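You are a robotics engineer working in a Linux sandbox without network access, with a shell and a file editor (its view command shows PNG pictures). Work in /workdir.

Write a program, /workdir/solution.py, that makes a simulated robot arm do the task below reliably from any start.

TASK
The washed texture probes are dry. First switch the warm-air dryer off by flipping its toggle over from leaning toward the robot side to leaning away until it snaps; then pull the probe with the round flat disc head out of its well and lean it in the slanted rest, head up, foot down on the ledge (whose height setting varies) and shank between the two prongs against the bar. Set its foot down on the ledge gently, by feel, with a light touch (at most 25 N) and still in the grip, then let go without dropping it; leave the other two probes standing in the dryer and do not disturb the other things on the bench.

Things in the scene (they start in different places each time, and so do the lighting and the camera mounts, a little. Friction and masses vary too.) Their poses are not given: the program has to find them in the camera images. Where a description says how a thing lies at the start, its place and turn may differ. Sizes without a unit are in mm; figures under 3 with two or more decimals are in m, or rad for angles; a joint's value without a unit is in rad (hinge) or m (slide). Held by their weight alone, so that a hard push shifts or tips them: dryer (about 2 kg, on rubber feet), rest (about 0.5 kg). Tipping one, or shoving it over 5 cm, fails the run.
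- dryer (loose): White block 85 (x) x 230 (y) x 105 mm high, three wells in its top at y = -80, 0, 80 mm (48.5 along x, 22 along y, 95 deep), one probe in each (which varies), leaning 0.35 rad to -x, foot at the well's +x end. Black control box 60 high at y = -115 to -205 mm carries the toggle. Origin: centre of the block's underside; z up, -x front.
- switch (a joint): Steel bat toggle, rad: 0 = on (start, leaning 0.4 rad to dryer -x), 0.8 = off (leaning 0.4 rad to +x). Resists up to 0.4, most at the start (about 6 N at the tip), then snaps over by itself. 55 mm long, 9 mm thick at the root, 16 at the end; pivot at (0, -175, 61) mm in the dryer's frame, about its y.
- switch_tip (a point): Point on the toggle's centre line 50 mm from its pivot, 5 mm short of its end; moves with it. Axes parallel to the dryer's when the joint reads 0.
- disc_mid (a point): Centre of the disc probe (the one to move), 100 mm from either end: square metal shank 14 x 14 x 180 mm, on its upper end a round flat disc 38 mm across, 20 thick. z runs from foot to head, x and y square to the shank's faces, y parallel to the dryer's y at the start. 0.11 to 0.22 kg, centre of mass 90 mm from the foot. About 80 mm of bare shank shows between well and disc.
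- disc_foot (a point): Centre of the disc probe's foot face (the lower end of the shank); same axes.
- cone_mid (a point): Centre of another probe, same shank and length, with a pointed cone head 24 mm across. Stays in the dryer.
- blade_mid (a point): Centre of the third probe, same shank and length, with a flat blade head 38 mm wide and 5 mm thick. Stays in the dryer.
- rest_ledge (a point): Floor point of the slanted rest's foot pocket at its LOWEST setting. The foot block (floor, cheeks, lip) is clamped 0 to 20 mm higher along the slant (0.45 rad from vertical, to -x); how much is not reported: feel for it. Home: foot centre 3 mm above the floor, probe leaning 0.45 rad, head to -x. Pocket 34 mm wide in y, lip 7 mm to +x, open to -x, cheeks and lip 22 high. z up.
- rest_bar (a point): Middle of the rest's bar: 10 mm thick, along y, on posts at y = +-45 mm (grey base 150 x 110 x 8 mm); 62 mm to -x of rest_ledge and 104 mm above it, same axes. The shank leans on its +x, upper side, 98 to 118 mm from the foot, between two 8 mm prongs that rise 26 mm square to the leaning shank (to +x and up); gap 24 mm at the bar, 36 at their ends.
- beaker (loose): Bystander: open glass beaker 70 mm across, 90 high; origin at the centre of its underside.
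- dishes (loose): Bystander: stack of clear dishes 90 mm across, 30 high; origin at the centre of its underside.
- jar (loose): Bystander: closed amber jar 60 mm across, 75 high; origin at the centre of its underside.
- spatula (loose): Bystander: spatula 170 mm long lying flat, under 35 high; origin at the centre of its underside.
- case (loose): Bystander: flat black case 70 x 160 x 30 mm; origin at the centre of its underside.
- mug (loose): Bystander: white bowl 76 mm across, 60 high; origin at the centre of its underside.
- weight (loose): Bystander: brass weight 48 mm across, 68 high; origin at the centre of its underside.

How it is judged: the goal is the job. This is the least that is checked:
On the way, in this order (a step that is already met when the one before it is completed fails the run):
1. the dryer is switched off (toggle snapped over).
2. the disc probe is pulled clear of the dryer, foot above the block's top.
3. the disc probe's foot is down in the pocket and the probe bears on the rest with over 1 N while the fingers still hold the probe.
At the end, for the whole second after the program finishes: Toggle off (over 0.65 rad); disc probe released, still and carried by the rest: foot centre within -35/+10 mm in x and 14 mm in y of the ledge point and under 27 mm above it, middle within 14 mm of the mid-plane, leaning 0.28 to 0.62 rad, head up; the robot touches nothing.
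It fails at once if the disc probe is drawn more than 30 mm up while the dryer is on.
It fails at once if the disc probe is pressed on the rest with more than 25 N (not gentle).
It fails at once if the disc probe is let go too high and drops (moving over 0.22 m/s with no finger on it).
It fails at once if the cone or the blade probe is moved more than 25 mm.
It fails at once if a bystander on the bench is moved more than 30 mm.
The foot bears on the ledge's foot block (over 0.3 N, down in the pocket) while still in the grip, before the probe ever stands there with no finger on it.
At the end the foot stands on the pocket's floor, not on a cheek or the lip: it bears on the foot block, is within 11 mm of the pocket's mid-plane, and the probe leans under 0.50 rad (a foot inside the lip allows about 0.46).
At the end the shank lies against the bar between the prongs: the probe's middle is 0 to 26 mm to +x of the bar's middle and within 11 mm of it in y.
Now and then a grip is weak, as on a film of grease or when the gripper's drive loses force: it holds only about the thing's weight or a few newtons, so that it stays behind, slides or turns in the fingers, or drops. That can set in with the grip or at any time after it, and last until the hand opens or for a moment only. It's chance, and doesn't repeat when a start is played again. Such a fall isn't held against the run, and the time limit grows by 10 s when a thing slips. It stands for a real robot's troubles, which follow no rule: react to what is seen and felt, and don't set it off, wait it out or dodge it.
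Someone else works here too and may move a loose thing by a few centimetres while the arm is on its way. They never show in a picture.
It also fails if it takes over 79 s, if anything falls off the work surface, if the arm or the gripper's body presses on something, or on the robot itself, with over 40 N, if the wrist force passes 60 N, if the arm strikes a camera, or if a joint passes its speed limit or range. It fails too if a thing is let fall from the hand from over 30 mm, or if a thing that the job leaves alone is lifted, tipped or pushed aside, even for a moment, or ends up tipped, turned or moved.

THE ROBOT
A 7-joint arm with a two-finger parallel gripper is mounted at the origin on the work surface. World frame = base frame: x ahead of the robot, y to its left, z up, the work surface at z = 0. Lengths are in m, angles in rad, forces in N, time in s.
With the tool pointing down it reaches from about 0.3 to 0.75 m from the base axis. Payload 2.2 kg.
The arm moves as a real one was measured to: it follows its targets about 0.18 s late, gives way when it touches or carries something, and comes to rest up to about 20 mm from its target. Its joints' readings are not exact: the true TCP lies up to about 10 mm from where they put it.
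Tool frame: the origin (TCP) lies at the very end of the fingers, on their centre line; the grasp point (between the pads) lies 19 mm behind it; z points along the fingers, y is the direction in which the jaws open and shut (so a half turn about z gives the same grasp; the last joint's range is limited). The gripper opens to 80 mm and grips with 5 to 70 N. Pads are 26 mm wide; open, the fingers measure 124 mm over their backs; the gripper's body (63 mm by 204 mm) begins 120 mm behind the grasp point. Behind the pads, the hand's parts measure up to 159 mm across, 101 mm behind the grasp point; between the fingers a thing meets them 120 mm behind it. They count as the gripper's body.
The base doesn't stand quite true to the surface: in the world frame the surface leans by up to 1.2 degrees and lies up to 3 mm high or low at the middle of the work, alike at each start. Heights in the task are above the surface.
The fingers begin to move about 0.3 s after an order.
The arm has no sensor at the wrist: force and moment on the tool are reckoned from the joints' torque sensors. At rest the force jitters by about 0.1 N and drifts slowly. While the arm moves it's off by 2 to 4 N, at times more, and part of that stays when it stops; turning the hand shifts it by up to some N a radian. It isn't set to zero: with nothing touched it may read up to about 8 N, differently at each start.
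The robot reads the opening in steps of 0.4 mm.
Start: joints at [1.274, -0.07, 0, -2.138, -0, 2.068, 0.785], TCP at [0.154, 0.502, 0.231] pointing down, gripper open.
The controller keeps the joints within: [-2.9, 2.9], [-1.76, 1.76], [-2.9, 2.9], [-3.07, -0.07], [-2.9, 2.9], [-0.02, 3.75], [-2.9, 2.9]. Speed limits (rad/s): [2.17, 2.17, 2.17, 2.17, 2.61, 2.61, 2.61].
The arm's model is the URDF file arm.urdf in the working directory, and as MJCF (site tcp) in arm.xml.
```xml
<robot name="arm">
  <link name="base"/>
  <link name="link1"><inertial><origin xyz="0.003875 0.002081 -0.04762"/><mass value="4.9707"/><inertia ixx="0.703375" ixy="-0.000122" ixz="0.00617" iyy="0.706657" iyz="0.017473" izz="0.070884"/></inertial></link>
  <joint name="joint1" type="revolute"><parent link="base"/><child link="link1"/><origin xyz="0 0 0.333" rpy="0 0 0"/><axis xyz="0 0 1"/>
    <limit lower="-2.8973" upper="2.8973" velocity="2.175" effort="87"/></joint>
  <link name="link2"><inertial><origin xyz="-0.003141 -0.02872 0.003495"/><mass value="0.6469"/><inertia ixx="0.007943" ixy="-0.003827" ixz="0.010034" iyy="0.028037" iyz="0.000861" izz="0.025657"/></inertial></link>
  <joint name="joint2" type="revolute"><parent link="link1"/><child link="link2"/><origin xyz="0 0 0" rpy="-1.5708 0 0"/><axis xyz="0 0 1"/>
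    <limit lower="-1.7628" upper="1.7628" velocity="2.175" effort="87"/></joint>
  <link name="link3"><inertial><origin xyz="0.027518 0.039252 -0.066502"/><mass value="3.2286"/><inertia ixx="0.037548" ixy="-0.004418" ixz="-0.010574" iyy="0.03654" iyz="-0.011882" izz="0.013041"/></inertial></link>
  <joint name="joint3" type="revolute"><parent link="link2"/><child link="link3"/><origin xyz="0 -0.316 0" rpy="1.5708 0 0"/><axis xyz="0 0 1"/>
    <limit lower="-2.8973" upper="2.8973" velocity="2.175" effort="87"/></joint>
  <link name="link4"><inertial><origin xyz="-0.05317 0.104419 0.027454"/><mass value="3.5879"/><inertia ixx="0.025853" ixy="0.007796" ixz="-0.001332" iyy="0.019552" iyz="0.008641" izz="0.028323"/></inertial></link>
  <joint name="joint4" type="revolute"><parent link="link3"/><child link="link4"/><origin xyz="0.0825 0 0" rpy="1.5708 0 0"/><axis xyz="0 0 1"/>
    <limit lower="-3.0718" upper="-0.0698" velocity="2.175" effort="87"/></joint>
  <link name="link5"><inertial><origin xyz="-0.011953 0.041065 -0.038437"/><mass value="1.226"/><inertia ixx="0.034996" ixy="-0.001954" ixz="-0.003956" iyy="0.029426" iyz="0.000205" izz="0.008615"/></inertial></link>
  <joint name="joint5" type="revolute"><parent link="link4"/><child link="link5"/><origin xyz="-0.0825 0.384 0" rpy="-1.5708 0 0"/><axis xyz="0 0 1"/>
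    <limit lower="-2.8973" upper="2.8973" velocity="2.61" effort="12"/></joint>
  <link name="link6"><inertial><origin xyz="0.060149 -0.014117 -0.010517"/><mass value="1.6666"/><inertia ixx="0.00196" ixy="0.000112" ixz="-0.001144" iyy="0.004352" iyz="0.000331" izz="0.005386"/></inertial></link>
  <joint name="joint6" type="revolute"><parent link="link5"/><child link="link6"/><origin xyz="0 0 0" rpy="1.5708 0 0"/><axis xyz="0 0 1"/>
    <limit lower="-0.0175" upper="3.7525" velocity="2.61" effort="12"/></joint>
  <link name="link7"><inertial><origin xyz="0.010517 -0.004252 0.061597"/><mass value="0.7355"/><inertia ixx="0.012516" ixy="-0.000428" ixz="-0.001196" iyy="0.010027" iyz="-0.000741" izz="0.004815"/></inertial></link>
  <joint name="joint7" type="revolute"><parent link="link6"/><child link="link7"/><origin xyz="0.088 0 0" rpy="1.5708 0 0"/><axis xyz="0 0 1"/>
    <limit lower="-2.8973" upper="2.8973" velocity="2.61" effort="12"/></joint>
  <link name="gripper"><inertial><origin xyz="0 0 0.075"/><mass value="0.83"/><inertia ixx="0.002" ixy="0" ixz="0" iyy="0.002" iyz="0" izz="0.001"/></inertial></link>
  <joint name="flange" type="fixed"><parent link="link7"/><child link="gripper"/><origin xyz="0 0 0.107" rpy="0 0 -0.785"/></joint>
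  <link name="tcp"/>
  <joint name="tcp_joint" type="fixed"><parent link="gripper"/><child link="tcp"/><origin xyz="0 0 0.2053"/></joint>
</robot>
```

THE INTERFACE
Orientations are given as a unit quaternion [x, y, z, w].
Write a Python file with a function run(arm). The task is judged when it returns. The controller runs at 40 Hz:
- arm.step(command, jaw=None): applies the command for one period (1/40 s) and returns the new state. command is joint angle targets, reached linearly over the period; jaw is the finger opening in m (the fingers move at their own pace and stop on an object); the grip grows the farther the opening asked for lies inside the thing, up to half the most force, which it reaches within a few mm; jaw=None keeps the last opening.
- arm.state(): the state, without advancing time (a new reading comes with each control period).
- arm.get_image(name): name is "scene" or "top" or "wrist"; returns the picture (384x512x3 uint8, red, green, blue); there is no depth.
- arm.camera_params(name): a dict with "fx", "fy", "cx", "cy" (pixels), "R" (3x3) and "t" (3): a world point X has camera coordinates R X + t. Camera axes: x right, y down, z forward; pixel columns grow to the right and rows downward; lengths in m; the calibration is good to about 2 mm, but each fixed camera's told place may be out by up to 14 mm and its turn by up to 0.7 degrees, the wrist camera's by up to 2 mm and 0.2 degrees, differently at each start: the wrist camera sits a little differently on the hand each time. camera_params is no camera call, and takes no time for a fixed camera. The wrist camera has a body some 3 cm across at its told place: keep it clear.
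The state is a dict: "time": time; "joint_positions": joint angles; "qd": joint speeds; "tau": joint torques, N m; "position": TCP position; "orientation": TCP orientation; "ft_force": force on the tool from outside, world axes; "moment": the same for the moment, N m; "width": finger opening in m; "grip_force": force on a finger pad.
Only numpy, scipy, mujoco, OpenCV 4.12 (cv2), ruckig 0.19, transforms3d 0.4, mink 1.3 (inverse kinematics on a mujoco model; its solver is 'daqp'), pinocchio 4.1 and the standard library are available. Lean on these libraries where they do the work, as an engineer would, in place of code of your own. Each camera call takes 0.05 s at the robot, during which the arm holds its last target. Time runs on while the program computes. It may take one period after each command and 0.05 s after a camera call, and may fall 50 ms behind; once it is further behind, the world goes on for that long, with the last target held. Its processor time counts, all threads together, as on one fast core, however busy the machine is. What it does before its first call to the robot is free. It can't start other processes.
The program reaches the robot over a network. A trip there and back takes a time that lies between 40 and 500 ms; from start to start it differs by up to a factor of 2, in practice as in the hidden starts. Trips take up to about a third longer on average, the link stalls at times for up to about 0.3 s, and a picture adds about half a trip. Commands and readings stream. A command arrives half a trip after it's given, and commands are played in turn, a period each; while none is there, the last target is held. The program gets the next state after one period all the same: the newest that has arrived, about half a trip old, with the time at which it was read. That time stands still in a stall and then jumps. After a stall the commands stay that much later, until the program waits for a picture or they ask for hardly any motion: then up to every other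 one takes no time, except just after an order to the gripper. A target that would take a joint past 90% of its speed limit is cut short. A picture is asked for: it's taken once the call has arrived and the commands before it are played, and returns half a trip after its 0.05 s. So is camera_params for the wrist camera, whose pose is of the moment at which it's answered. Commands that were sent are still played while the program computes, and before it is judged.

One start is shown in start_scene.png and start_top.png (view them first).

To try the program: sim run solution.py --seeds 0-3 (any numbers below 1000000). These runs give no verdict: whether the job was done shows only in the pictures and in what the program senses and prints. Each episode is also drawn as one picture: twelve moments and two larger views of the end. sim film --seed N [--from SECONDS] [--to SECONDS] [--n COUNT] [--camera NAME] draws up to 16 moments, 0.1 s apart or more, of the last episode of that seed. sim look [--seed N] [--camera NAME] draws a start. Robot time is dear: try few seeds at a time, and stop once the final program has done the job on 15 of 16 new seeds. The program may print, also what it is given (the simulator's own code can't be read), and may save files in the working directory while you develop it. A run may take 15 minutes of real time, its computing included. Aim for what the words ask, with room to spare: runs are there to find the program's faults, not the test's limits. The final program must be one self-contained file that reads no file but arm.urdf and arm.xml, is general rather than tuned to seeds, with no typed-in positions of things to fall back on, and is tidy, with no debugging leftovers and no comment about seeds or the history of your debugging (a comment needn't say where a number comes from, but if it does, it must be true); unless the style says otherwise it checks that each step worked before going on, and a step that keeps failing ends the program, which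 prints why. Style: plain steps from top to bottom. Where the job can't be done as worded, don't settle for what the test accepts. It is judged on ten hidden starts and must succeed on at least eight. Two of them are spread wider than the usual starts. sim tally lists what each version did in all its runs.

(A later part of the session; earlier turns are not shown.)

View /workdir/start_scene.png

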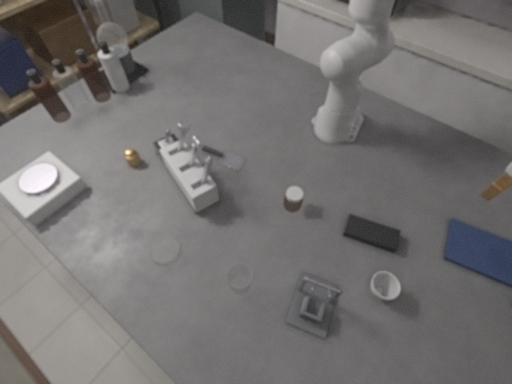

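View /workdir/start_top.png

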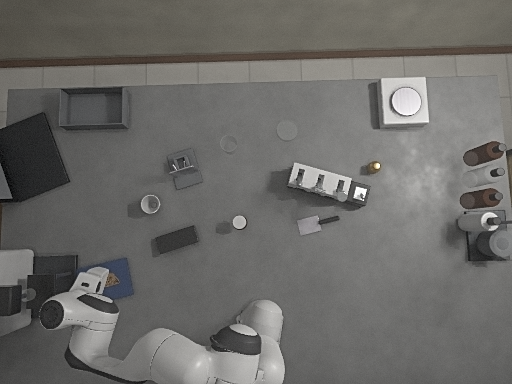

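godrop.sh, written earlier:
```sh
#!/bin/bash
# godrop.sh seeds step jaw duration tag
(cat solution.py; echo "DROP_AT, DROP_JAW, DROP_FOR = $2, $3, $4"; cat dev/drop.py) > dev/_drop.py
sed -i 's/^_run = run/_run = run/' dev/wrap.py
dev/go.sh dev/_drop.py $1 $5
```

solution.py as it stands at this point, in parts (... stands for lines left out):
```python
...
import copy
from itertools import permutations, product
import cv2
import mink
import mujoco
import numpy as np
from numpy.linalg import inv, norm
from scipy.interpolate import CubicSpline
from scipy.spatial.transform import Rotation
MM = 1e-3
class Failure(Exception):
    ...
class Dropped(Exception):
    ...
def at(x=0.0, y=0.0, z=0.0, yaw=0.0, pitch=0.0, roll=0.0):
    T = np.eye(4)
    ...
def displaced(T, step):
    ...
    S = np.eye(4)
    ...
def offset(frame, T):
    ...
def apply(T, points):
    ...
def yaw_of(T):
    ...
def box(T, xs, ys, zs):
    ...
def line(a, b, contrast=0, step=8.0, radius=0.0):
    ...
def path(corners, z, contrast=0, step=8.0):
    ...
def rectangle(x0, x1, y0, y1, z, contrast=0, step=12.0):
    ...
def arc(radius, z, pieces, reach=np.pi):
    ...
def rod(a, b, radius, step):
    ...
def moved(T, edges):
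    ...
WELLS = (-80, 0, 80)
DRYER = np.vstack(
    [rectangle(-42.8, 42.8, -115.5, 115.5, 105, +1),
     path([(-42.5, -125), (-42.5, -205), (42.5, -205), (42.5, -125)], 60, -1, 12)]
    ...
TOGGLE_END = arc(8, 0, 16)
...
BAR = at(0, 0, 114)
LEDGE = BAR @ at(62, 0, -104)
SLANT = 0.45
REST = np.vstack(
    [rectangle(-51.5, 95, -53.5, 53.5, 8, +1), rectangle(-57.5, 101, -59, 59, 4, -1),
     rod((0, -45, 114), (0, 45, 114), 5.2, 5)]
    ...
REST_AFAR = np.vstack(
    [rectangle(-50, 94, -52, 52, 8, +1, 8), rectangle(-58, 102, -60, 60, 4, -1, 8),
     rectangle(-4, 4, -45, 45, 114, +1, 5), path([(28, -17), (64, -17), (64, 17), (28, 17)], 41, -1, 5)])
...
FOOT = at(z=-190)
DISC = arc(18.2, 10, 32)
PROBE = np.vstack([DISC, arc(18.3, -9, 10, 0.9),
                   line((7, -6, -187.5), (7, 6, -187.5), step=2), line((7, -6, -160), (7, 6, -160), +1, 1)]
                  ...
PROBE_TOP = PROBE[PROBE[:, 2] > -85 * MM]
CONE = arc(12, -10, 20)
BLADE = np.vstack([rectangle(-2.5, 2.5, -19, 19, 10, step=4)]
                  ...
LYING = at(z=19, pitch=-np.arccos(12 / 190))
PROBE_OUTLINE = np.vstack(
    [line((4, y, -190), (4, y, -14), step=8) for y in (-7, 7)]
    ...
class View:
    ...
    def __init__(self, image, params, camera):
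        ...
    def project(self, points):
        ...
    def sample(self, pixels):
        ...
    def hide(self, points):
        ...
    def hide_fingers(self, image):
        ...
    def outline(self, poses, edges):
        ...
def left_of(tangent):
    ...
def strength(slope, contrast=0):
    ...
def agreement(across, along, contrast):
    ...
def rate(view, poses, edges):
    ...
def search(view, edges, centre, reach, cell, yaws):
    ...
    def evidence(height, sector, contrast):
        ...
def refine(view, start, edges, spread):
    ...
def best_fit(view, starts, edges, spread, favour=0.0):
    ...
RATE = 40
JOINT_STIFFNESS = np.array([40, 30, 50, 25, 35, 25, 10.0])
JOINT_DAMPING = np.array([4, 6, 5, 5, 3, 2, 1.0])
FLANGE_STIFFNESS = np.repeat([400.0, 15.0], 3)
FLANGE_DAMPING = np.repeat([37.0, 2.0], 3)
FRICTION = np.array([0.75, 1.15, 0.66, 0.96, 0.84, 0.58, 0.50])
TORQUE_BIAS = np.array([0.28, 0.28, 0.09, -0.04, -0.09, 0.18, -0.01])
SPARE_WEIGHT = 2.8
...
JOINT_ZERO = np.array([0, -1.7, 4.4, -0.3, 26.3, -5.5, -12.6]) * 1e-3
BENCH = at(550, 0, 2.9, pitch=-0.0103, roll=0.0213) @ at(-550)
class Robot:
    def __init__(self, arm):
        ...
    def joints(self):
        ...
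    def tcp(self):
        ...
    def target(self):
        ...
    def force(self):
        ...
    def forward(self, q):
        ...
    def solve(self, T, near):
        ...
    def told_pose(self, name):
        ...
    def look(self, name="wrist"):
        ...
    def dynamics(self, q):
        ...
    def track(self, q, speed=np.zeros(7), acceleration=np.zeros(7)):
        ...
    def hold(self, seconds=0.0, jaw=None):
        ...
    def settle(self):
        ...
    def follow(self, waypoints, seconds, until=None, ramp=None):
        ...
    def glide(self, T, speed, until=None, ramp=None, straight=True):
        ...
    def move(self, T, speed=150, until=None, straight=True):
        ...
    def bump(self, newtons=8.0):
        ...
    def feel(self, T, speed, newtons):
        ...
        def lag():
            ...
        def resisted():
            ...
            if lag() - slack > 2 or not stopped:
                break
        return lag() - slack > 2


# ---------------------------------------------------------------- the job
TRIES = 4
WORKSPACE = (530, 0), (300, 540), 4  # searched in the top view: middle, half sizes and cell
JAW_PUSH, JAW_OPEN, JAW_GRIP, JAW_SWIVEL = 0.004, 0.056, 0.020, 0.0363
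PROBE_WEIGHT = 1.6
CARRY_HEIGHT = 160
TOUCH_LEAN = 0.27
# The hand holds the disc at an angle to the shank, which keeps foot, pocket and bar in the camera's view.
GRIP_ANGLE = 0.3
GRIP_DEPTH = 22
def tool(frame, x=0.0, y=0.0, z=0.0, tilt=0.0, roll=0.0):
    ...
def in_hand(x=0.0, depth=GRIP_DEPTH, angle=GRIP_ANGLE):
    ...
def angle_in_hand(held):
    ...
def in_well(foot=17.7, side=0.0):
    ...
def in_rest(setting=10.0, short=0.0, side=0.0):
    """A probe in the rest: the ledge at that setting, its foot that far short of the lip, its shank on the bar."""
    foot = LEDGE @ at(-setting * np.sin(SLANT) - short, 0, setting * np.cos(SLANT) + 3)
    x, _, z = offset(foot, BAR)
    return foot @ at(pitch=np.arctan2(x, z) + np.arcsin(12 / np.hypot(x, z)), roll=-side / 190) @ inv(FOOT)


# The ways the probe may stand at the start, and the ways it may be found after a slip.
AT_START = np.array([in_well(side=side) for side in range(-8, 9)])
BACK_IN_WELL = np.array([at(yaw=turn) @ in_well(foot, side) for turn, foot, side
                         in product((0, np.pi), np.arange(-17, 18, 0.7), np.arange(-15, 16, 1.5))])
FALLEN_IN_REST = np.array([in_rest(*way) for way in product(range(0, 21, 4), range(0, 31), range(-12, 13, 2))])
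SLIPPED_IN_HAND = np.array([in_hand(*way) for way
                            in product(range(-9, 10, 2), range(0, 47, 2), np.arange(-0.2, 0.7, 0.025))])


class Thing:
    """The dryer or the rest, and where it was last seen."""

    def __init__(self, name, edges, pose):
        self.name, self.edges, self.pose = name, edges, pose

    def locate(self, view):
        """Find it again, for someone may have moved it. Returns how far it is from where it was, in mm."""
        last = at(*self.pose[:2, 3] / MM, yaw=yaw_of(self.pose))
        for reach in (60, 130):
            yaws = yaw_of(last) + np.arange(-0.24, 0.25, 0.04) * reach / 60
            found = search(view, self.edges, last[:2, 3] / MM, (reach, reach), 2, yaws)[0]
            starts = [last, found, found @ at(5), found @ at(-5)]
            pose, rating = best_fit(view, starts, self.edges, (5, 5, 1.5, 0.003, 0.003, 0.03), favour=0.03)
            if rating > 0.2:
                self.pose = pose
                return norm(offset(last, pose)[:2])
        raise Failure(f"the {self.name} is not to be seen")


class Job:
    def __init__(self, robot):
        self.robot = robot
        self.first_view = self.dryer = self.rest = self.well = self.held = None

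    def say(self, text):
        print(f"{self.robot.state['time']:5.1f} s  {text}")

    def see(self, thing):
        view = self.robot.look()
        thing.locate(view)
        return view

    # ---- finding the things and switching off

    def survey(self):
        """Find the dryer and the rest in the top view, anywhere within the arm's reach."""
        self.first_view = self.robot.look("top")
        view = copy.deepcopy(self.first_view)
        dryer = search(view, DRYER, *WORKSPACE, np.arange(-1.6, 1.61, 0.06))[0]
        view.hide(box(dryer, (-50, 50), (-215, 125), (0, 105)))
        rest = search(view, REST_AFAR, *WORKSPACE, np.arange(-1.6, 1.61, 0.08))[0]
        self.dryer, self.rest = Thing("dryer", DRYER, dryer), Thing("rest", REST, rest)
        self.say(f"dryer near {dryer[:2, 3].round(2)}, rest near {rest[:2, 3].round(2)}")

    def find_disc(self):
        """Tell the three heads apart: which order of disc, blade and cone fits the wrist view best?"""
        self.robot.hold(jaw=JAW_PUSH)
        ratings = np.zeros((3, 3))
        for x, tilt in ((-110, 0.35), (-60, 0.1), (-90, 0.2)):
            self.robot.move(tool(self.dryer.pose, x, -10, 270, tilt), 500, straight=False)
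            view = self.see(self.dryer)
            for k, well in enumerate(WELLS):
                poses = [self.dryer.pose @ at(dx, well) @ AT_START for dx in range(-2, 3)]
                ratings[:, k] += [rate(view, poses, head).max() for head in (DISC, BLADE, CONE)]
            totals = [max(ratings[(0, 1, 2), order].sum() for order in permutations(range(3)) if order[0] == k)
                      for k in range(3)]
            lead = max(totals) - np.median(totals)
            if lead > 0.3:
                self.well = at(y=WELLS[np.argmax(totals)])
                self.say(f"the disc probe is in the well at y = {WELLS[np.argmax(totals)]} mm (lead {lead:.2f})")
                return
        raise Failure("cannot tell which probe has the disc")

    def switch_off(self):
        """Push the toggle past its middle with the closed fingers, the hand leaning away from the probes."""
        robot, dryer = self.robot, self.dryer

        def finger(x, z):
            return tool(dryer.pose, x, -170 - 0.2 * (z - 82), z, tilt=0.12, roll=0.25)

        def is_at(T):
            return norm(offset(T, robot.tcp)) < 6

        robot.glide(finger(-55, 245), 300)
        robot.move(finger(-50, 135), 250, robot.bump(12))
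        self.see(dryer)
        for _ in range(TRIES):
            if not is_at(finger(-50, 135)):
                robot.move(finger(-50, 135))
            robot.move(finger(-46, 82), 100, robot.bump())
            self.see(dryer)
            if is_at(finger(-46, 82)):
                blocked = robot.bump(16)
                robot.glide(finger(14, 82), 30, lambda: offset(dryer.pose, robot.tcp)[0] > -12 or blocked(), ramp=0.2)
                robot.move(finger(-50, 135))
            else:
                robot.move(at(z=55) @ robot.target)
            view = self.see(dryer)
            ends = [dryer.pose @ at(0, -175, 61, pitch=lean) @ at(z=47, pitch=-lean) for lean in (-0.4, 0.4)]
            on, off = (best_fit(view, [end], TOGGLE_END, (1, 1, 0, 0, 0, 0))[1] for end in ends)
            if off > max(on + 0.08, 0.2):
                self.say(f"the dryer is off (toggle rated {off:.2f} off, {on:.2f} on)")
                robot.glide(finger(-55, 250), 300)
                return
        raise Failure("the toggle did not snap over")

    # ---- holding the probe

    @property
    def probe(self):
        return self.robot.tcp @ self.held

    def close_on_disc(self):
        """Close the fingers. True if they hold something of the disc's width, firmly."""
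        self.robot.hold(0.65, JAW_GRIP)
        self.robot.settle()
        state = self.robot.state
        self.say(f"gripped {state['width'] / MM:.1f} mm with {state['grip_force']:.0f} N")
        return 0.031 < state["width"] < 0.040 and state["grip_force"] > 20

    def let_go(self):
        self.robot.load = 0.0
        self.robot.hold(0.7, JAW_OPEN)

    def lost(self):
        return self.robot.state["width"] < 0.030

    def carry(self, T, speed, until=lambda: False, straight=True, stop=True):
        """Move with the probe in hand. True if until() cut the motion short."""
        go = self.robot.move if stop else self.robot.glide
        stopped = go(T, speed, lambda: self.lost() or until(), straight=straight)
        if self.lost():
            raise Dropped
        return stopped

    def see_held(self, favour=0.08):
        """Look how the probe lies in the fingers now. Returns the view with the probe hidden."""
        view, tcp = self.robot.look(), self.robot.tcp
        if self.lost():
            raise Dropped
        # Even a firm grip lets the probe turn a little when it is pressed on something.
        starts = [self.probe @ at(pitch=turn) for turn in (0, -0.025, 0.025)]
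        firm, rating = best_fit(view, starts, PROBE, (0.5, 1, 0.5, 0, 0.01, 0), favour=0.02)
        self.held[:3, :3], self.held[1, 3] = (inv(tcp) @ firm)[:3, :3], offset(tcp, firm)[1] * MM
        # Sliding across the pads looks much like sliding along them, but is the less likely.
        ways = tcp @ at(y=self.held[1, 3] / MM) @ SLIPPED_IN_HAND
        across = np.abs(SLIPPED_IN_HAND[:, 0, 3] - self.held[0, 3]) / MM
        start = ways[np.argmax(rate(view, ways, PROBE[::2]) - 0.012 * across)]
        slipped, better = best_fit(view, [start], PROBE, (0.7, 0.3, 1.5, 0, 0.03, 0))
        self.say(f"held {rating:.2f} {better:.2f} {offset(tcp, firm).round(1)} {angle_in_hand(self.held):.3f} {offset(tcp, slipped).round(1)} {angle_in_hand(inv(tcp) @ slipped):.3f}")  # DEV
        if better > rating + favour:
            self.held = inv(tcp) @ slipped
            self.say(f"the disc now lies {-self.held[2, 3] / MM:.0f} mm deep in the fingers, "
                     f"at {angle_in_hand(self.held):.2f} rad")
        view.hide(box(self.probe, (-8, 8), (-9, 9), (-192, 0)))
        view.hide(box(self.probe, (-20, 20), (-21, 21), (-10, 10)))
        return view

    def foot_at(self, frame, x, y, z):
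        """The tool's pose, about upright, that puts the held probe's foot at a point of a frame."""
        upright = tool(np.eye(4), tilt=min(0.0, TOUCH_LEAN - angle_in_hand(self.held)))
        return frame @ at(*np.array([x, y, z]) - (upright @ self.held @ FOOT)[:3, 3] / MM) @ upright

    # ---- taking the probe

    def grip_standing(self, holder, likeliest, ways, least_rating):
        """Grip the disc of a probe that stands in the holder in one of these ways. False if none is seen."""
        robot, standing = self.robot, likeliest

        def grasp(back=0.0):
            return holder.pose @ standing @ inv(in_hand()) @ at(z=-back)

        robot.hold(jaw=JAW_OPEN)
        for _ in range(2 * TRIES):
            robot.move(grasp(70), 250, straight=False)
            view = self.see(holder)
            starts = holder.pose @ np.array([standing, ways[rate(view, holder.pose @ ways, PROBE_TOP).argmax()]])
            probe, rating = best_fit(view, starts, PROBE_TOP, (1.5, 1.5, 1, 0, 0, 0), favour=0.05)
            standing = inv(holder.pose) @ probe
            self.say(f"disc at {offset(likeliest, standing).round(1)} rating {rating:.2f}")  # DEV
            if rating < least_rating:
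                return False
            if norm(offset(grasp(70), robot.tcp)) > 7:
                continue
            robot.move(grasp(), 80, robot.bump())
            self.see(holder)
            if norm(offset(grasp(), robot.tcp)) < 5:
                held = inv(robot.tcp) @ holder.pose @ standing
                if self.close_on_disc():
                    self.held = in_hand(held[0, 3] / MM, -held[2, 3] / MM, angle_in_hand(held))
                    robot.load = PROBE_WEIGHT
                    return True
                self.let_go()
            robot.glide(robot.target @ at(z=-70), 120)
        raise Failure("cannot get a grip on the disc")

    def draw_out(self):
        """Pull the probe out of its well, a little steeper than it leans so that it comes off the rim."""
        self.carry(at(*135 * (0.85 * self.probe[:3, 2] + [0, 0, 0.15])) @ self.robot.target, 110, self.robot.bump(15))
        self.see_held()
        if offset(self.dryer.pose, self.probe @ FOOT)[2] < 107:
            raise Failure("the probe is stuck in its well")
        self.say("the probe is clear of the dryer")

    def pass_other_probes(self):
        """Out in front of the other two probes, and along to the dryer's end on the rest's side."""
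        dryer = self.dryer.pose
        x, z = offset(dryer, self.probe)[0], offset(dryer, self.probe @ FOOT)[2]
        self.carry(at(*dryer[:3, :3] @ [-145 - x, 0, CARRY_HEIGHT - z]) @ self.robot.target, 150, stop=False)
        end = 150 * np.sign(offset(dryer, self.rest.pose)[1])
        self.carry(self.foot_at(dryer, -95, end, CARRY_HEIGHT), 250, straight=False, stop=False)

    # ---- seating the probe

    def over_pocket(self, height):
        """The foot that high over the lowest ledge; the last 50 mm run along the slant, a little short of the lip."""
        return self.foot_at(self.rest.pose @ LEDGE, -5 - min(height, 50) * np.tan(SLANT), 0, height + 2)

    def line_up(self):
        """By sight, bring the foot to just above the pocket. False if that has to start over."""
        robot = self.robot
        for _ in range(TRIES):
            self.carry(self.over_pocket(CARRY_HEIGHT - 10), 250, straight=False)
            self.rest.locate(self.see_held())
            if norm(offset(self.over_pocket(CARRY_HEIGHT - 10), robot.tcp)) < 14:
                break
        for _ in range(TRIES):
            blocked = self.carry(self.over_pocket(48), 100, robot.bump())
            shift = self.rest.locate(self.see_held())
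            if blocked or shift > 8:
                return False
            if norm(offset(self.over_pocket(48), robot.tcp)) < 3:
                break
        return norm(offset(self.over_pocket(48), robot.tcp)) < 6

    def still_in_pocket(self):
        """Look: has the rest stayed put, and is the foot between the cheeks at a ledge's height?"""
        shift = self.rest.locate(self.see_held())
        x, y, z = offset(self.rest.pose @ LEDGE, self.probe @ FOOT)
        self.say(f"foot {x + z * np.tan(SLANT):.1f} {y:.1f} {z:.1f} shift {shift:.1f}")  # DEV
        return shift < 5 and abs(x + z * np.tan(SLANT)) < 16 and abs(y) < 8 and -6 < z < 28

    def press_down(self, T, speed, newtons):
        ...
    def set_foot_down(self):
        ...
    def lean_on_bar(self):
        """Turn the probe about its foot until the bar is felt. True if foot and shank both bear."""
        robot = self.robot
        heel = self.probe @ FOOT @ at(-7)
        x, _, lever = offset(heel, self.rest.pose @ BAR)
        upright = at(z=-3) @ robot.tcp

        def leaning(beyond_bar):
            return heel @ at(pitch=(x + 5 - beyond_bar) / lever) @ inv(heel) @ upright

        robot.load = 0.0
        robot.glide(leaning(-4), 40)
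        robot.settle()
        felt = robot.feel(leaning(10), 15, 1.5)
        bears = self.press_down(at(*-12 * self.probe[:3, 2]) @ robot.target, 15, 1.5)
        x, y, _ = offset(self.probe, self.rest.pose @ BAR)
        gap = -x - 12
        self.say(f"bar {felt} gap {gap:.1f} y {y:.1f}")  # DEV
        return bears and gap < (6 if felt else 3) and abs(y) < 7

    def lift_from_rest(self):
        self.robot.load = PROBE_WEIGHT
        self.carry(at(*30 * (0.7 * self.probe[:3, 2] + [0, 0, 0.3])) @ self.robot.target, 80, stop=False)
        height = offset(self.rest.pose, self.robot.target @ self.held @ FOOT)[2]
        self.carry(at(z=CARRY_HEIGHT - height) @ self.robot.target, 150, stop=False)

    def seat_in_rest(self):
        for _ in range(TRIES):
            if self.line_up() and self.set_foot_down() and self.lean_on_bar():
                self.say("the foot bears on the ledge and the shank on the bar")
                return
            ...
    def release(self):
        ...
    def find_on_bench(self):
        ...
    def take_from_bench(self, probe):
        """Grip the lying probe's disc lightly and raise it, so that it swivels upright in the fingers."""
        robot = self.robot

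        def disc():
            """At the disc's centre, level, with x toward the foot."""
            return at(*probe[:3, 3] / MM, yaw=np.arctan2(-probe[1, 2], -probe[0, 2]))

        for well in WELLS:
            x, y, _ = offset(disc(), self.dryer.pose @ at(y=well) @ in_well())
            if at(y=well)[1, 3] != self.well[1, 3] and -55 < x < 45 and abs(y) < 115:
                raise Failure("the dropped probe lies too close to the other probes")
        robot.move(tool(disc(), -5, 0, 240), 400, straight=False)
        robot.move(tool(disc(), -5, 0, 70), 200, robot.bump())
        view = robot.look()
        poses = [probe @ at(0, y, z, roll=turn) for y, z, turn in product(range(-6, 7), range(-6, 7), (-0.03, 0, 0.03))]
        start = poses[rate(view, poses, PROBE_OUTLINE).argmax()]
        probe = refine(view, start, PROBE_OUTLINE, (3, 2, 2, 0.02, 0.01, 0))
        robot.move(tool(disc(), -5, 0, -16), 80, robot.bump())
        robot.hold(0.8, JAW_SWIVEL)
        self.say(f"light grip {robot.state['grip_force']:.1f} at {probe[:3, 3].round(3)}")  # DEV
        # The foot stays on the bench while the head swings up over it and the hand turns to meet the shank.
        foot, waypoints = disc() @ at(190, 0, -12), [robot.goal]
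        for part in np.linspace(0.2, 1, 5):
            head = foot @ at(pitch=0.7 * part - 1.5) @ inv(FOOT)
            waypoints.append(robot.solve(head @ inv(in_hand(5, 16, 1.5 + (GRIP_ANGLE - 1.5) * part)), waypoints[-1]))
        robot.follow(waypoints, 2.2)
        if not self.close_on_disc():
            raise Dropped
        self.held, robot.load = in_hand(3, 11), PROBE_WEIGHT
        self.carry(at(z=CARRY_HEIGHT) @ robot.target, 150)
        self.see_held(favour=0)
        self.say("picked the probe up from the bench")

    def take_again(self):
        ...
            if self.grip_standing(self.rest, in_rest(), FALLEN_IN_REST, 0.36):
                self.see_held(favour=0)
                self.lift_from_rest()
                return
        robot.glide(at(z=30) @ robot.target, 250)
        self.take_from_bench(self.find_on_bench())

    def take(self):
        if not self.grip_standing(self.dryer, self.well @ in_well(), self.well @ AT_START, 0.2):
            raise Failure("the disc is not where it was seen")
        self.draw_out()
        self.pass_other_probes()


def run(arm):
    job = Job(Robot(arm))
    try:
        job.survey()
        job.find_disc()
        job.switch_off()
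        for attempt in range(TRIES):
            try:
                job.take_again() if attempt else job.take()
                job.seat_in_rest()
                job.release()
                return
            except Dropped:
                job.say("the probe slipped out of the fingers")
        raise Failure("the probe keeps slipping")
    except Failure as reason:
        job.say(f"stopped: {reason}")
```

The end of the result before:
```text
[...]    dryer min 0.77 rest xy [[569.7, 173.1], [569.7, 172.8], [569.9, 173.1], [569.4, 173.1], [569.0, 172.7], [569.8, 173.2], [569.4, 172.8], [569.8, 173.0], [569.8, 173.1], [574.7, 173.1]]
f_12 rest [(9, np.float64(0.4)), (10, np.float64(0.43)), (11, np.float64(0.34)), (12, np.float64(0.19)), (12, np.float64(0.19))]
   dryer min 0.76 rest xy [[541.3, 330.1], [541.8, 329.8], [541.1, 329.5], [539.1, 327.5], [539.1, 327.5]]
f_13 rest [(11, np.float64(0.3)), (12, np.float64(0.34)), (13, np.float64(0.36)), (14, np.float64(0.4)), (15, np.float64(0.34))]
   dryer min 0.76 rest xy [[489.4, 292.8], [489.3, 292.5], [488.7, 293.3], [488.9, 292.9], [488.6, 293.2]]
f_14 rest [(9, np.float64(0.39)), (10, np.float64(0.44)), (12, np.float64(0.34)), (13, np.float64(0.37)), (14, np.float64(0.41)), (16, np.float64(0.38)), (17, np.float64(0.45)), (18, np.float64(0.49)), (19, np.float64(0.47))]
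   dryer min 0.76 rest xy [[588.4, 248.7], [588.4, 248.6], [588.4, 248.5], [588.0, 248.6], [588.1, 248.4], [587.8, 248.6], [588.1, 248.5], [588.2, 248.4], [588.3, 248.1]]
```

```bash
cd /workdir && cp dev/p2.py dev/p2_old.py && python3 - <<'EOF'
import re
s=open('dev/p2.py').read()
def rep(a,b):
    global s
    assert s.count(a)==1,(s.count(a),a)
    s=s.replace(a,b)
rep('''WORKSPACE = (530, 0), (300, 540), 4  # searched in the top view: middle, half sizes and cell
''','''WORKSPACE = (530, 0), (300, 540), 4  # the bench within the arm's reach, as search() takes it: centre, reach, cell
''')
rep('''            if rating > 0.2:
                self.pose = pose
                return norm(offset(last, pose)[:2])
''','''            shift = norm(offset(last, pose)[:2])
            # The hand may hide most of it; less has to show to confirm that it has stayed put.
            if rating > (0.12 if shift < 5 else 0.2):
                self.pose = pose
                return shift
''')
rep('''        self.first_view = self.dryer = self.rest = self.well = self.held = None
''','''        self.first_view = self.dryer = self.rest = self.well = self.other_wells = self.held = None
''')
rep('''                self.well = at(y=WELLS[np.argmax(totals)])
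                self.say(f"the disc probe is in the well at y = {WELLS[np.argmax(totals)]} mm (lead {lead:.2f})")
''','''                y = WELLS[np.argmax(totals)]
                self.well, self.other_wells = at(y=y), [at(y=other) for other in WELLS if other != y]
                self.say(f"the disc probe is in the well at y = {y} mm (lead {lead:.2f})")
''')
rep('''            if blocked or shift > 8:''','''            if blocked or shift > 10:''')
rep('''        return shift < 5 and abs(x''','''        return shift < 8 and abs(x''')
rep('''        x, _, lever = offset(heel, self.rest.pose @ BAR)
        upright = at(z=-3) @ robot.tcp

        def leaning(beyond_bar):
            return heel @ at(pitch=(x + 5 - beyond_bar) / lever) @ inv(heel) @ upright

        robot.load = 0.0
        robot.glide(leaning(-4), 40)
        robot.settle()
        felt = robot.feel(leaning(10), 15, 1.5)
''','''        x, _, z = offset(heel, self.rest.pose @ BAR)
        to_bar = np.arctan2(-x, z) - np.arcsin(5 / np.hypot(x, z))
        upright = at(z=-3) @ robot.tcp

        def leaning(turn):
            return heel @ at(pitch=-turn) @ inv(heel) @ upright

        robot.load = 0.0
        for turn in np.linspace(0, to_bar - 0.035, 2 + int(abs(to_bar) / 0.25))[1:]:
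            robot.glide(leaning(turn), 40)
        robot.settle()
        felt = robot.feel(leaning(to_bar + 0.09), 15, 1.5)
''')
rep('''    def lift_from_rest(self):
        self.robot.load = PROBE_WEIGHT
        self.carry(at(*30 * (0.7 * self.probe[:3, 2] + [0, 0, 0.3])) @ self.robot.target, 80, stop=False)
''','''    def lift_from_rest(self):
        """Stop pressing and lift nearly straight up, which takes the probe off both bar and lip."""
        self.robot.glide(at(z=3) @ self.robot.tcp, 80)
        self.robot.load = PROBE_WEIGHT
        self.carry(at(*30 * (0.3 * self.probe[:3, 2] + [0, 0, 0.7])) @ self.robot.target, 80, stop=False)
''')
rep('''        for well in WELLS:
            x, y, _ = offset(disc(), self.dryer.pose @ at(y=well) @ in_well())
            if at(y=well)[1, 3] != self.well[1, 3] and -55 < x < 45 and abs(y) < 115:
''','''        for well in self.other_wells:
            x, y, _ = offset(disc(), self.dryer.pose @ well @ in_well())
            if -55 < x < 45 and abs(y) < 115:
''')
take='''    def take(self):
        if not self.grip_standing(self.dryer, self.well @ in_well(), self.well @ AT_START, 0.2):
            raise Failure("the disc is not where it was seen")
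        self.draw_out()
        self.pass_other_probes()
'''
rep('\n'+take,'')
rep('''    # ---- seating the probe
''',take+'''
    # ---- seating the probe
''')
rep('''                job.take_again() if attempt else job.take()
''','''                if attempt == 0:
                    job.take()
                else:
                    job.take_again()
''')
rep('''        poses = [probe @ at(0, y, z, roll=turn) for y, z, turn in product(range(-6, 7), range(-6, 7), (-0.03, 0, 0.03))]
''','''        poses = [probe @ at(0, y, z, roll=turn)
                 for y, z, turn in product(range(-6, 7), range(-6, 7), (-0.03, 0, 0.03))]
''')
open('dev/p2.py','w').write(s)
EOF
cat dev/p1.py dev/p2.py > solution.py; python3 -c "import solution" && dev/godrop.sh 15 32 0.0370 9999 g
```

```text
seed 15: ran (36.64 s, 1.52 s of it while the program computed)
  peaks (forces smoothed over 0.04 s; joint_speed as a share of its limit): {'wrist_N': 10.63, 'joint_speed': 0.59}
  printed:
      0.2 s  dryer near [0.64 0.05], rest near [0.48 0.24]
      2.6 s  the disc probe is in the well at y = 0 mm (lead 0.81)
     10.1 s  the dryer is off (toggle rated 0.52 off, 0.05 on)
     12.6 s  disc at [0.3 0.5 0.1] rating 0.47
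     15.2 s  gripped 34.8 mm with 35 N
     17.2 s  held 0.36 0.41 [  1.   -1.  -22.2] 0.323 [  1.2  -1.  -20.9] 0.045
     17.2 s  the probe is clear of the dryer
     20.4 s  held 0.28 0.45 [  0.9  -1.5 -22.1] 0.326 [  1.   -1.3 -20. ] 0.030
     20.4 s  the disc now lies 20 mm deep in the fingers, at 0.03 rad
     21.5 s  held 0.47 0.48 [  1.   -0.9 -20. ] -0.001 [  1.   -0.9 -19.7] -0.002
     23.5 s  held 0.39 0.39 [  1.2  -0.9 -19.9] 0.006 [  0.7  -0.9 -18.5] 0.009
     26.5 s  felt True
     26.7 s  held 0.44 0.45 [  1.   -0.8 -20. ] -0.025 [  0.8  -0.7 -19.8] -0.065
     26.7 s  foot -4.2 0.1 16.1 shift 0.8
     32.7 s  felt True
     32.9 s  held 0.55 0.58 [  0.9  -1.1 -20.1] -0.024 [  0.9  -1.  -20.4] -0.065
     32.9 s  foot 6.0 -0.8 18.2 shift 0.6
     32.9 s  bar True gap 1.9 y 0.2
     32.9 s  the foot bears on the ledge and the shank on the bar
     35.3 s  done: the probe leans in the rest (rated 0.55)
    SAVED dev/runs/51c714.pkl
seed 15 drawn, picture: /workdir/pics/film_17_15.png
1 run
```

View /workdir/pics/film_17_15.png

```bash
cd /workdir && python3 dev/tr.py g_15 22 35; cat dev/tr.py
```

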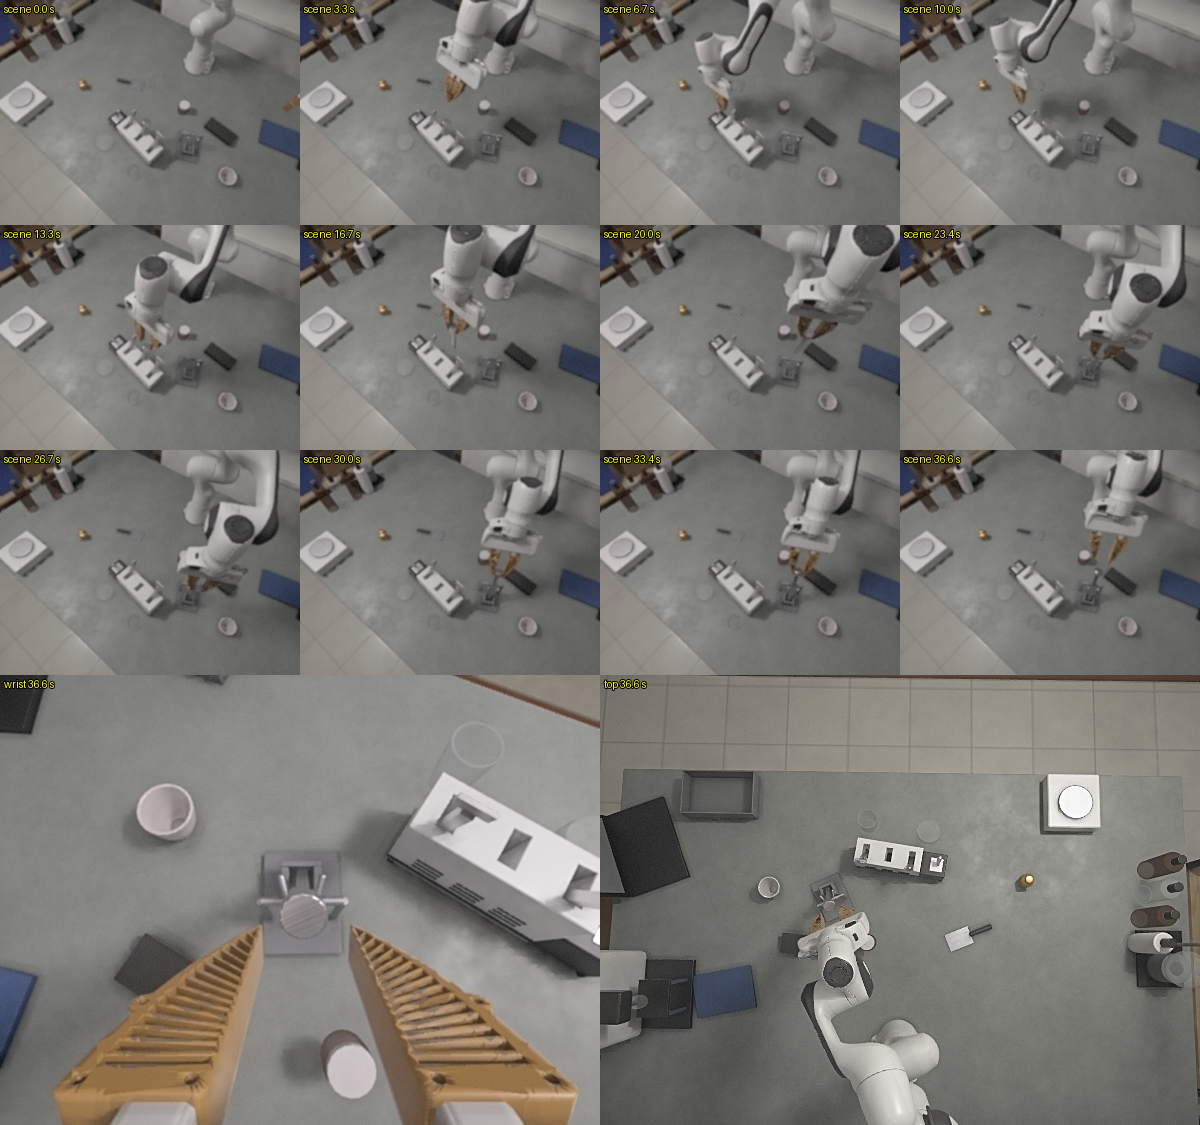

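```text
import sys;sys.path.insert(0,'dev')
from plot import *;import pickle
log,pics,fits=pickle.load(open(f'dev/runs/{sys.argv[1]}.pkl','rb'))
a,b=(float(sys.argv[2]),float(sys.argv[3])) if len(sys.argv)>2 else (0,99)
log=[l for l in log if a<=l[1]['time']<=b];t=[s['time'] for _,s in log];g=lambda k:np.array([s[k] for _,s in log])
plot([('p',t,g('position')-g('position')[-1]),('qd',t,np.clip(g('qd'),-.1,.1)),('F',t,g('ft_force')),('M',t,g('moment')),('width',t,g('width')),('grip',t,g('grip_force'))],'dev/b.png',1800,220)
```

View /workdir/dev/b.png

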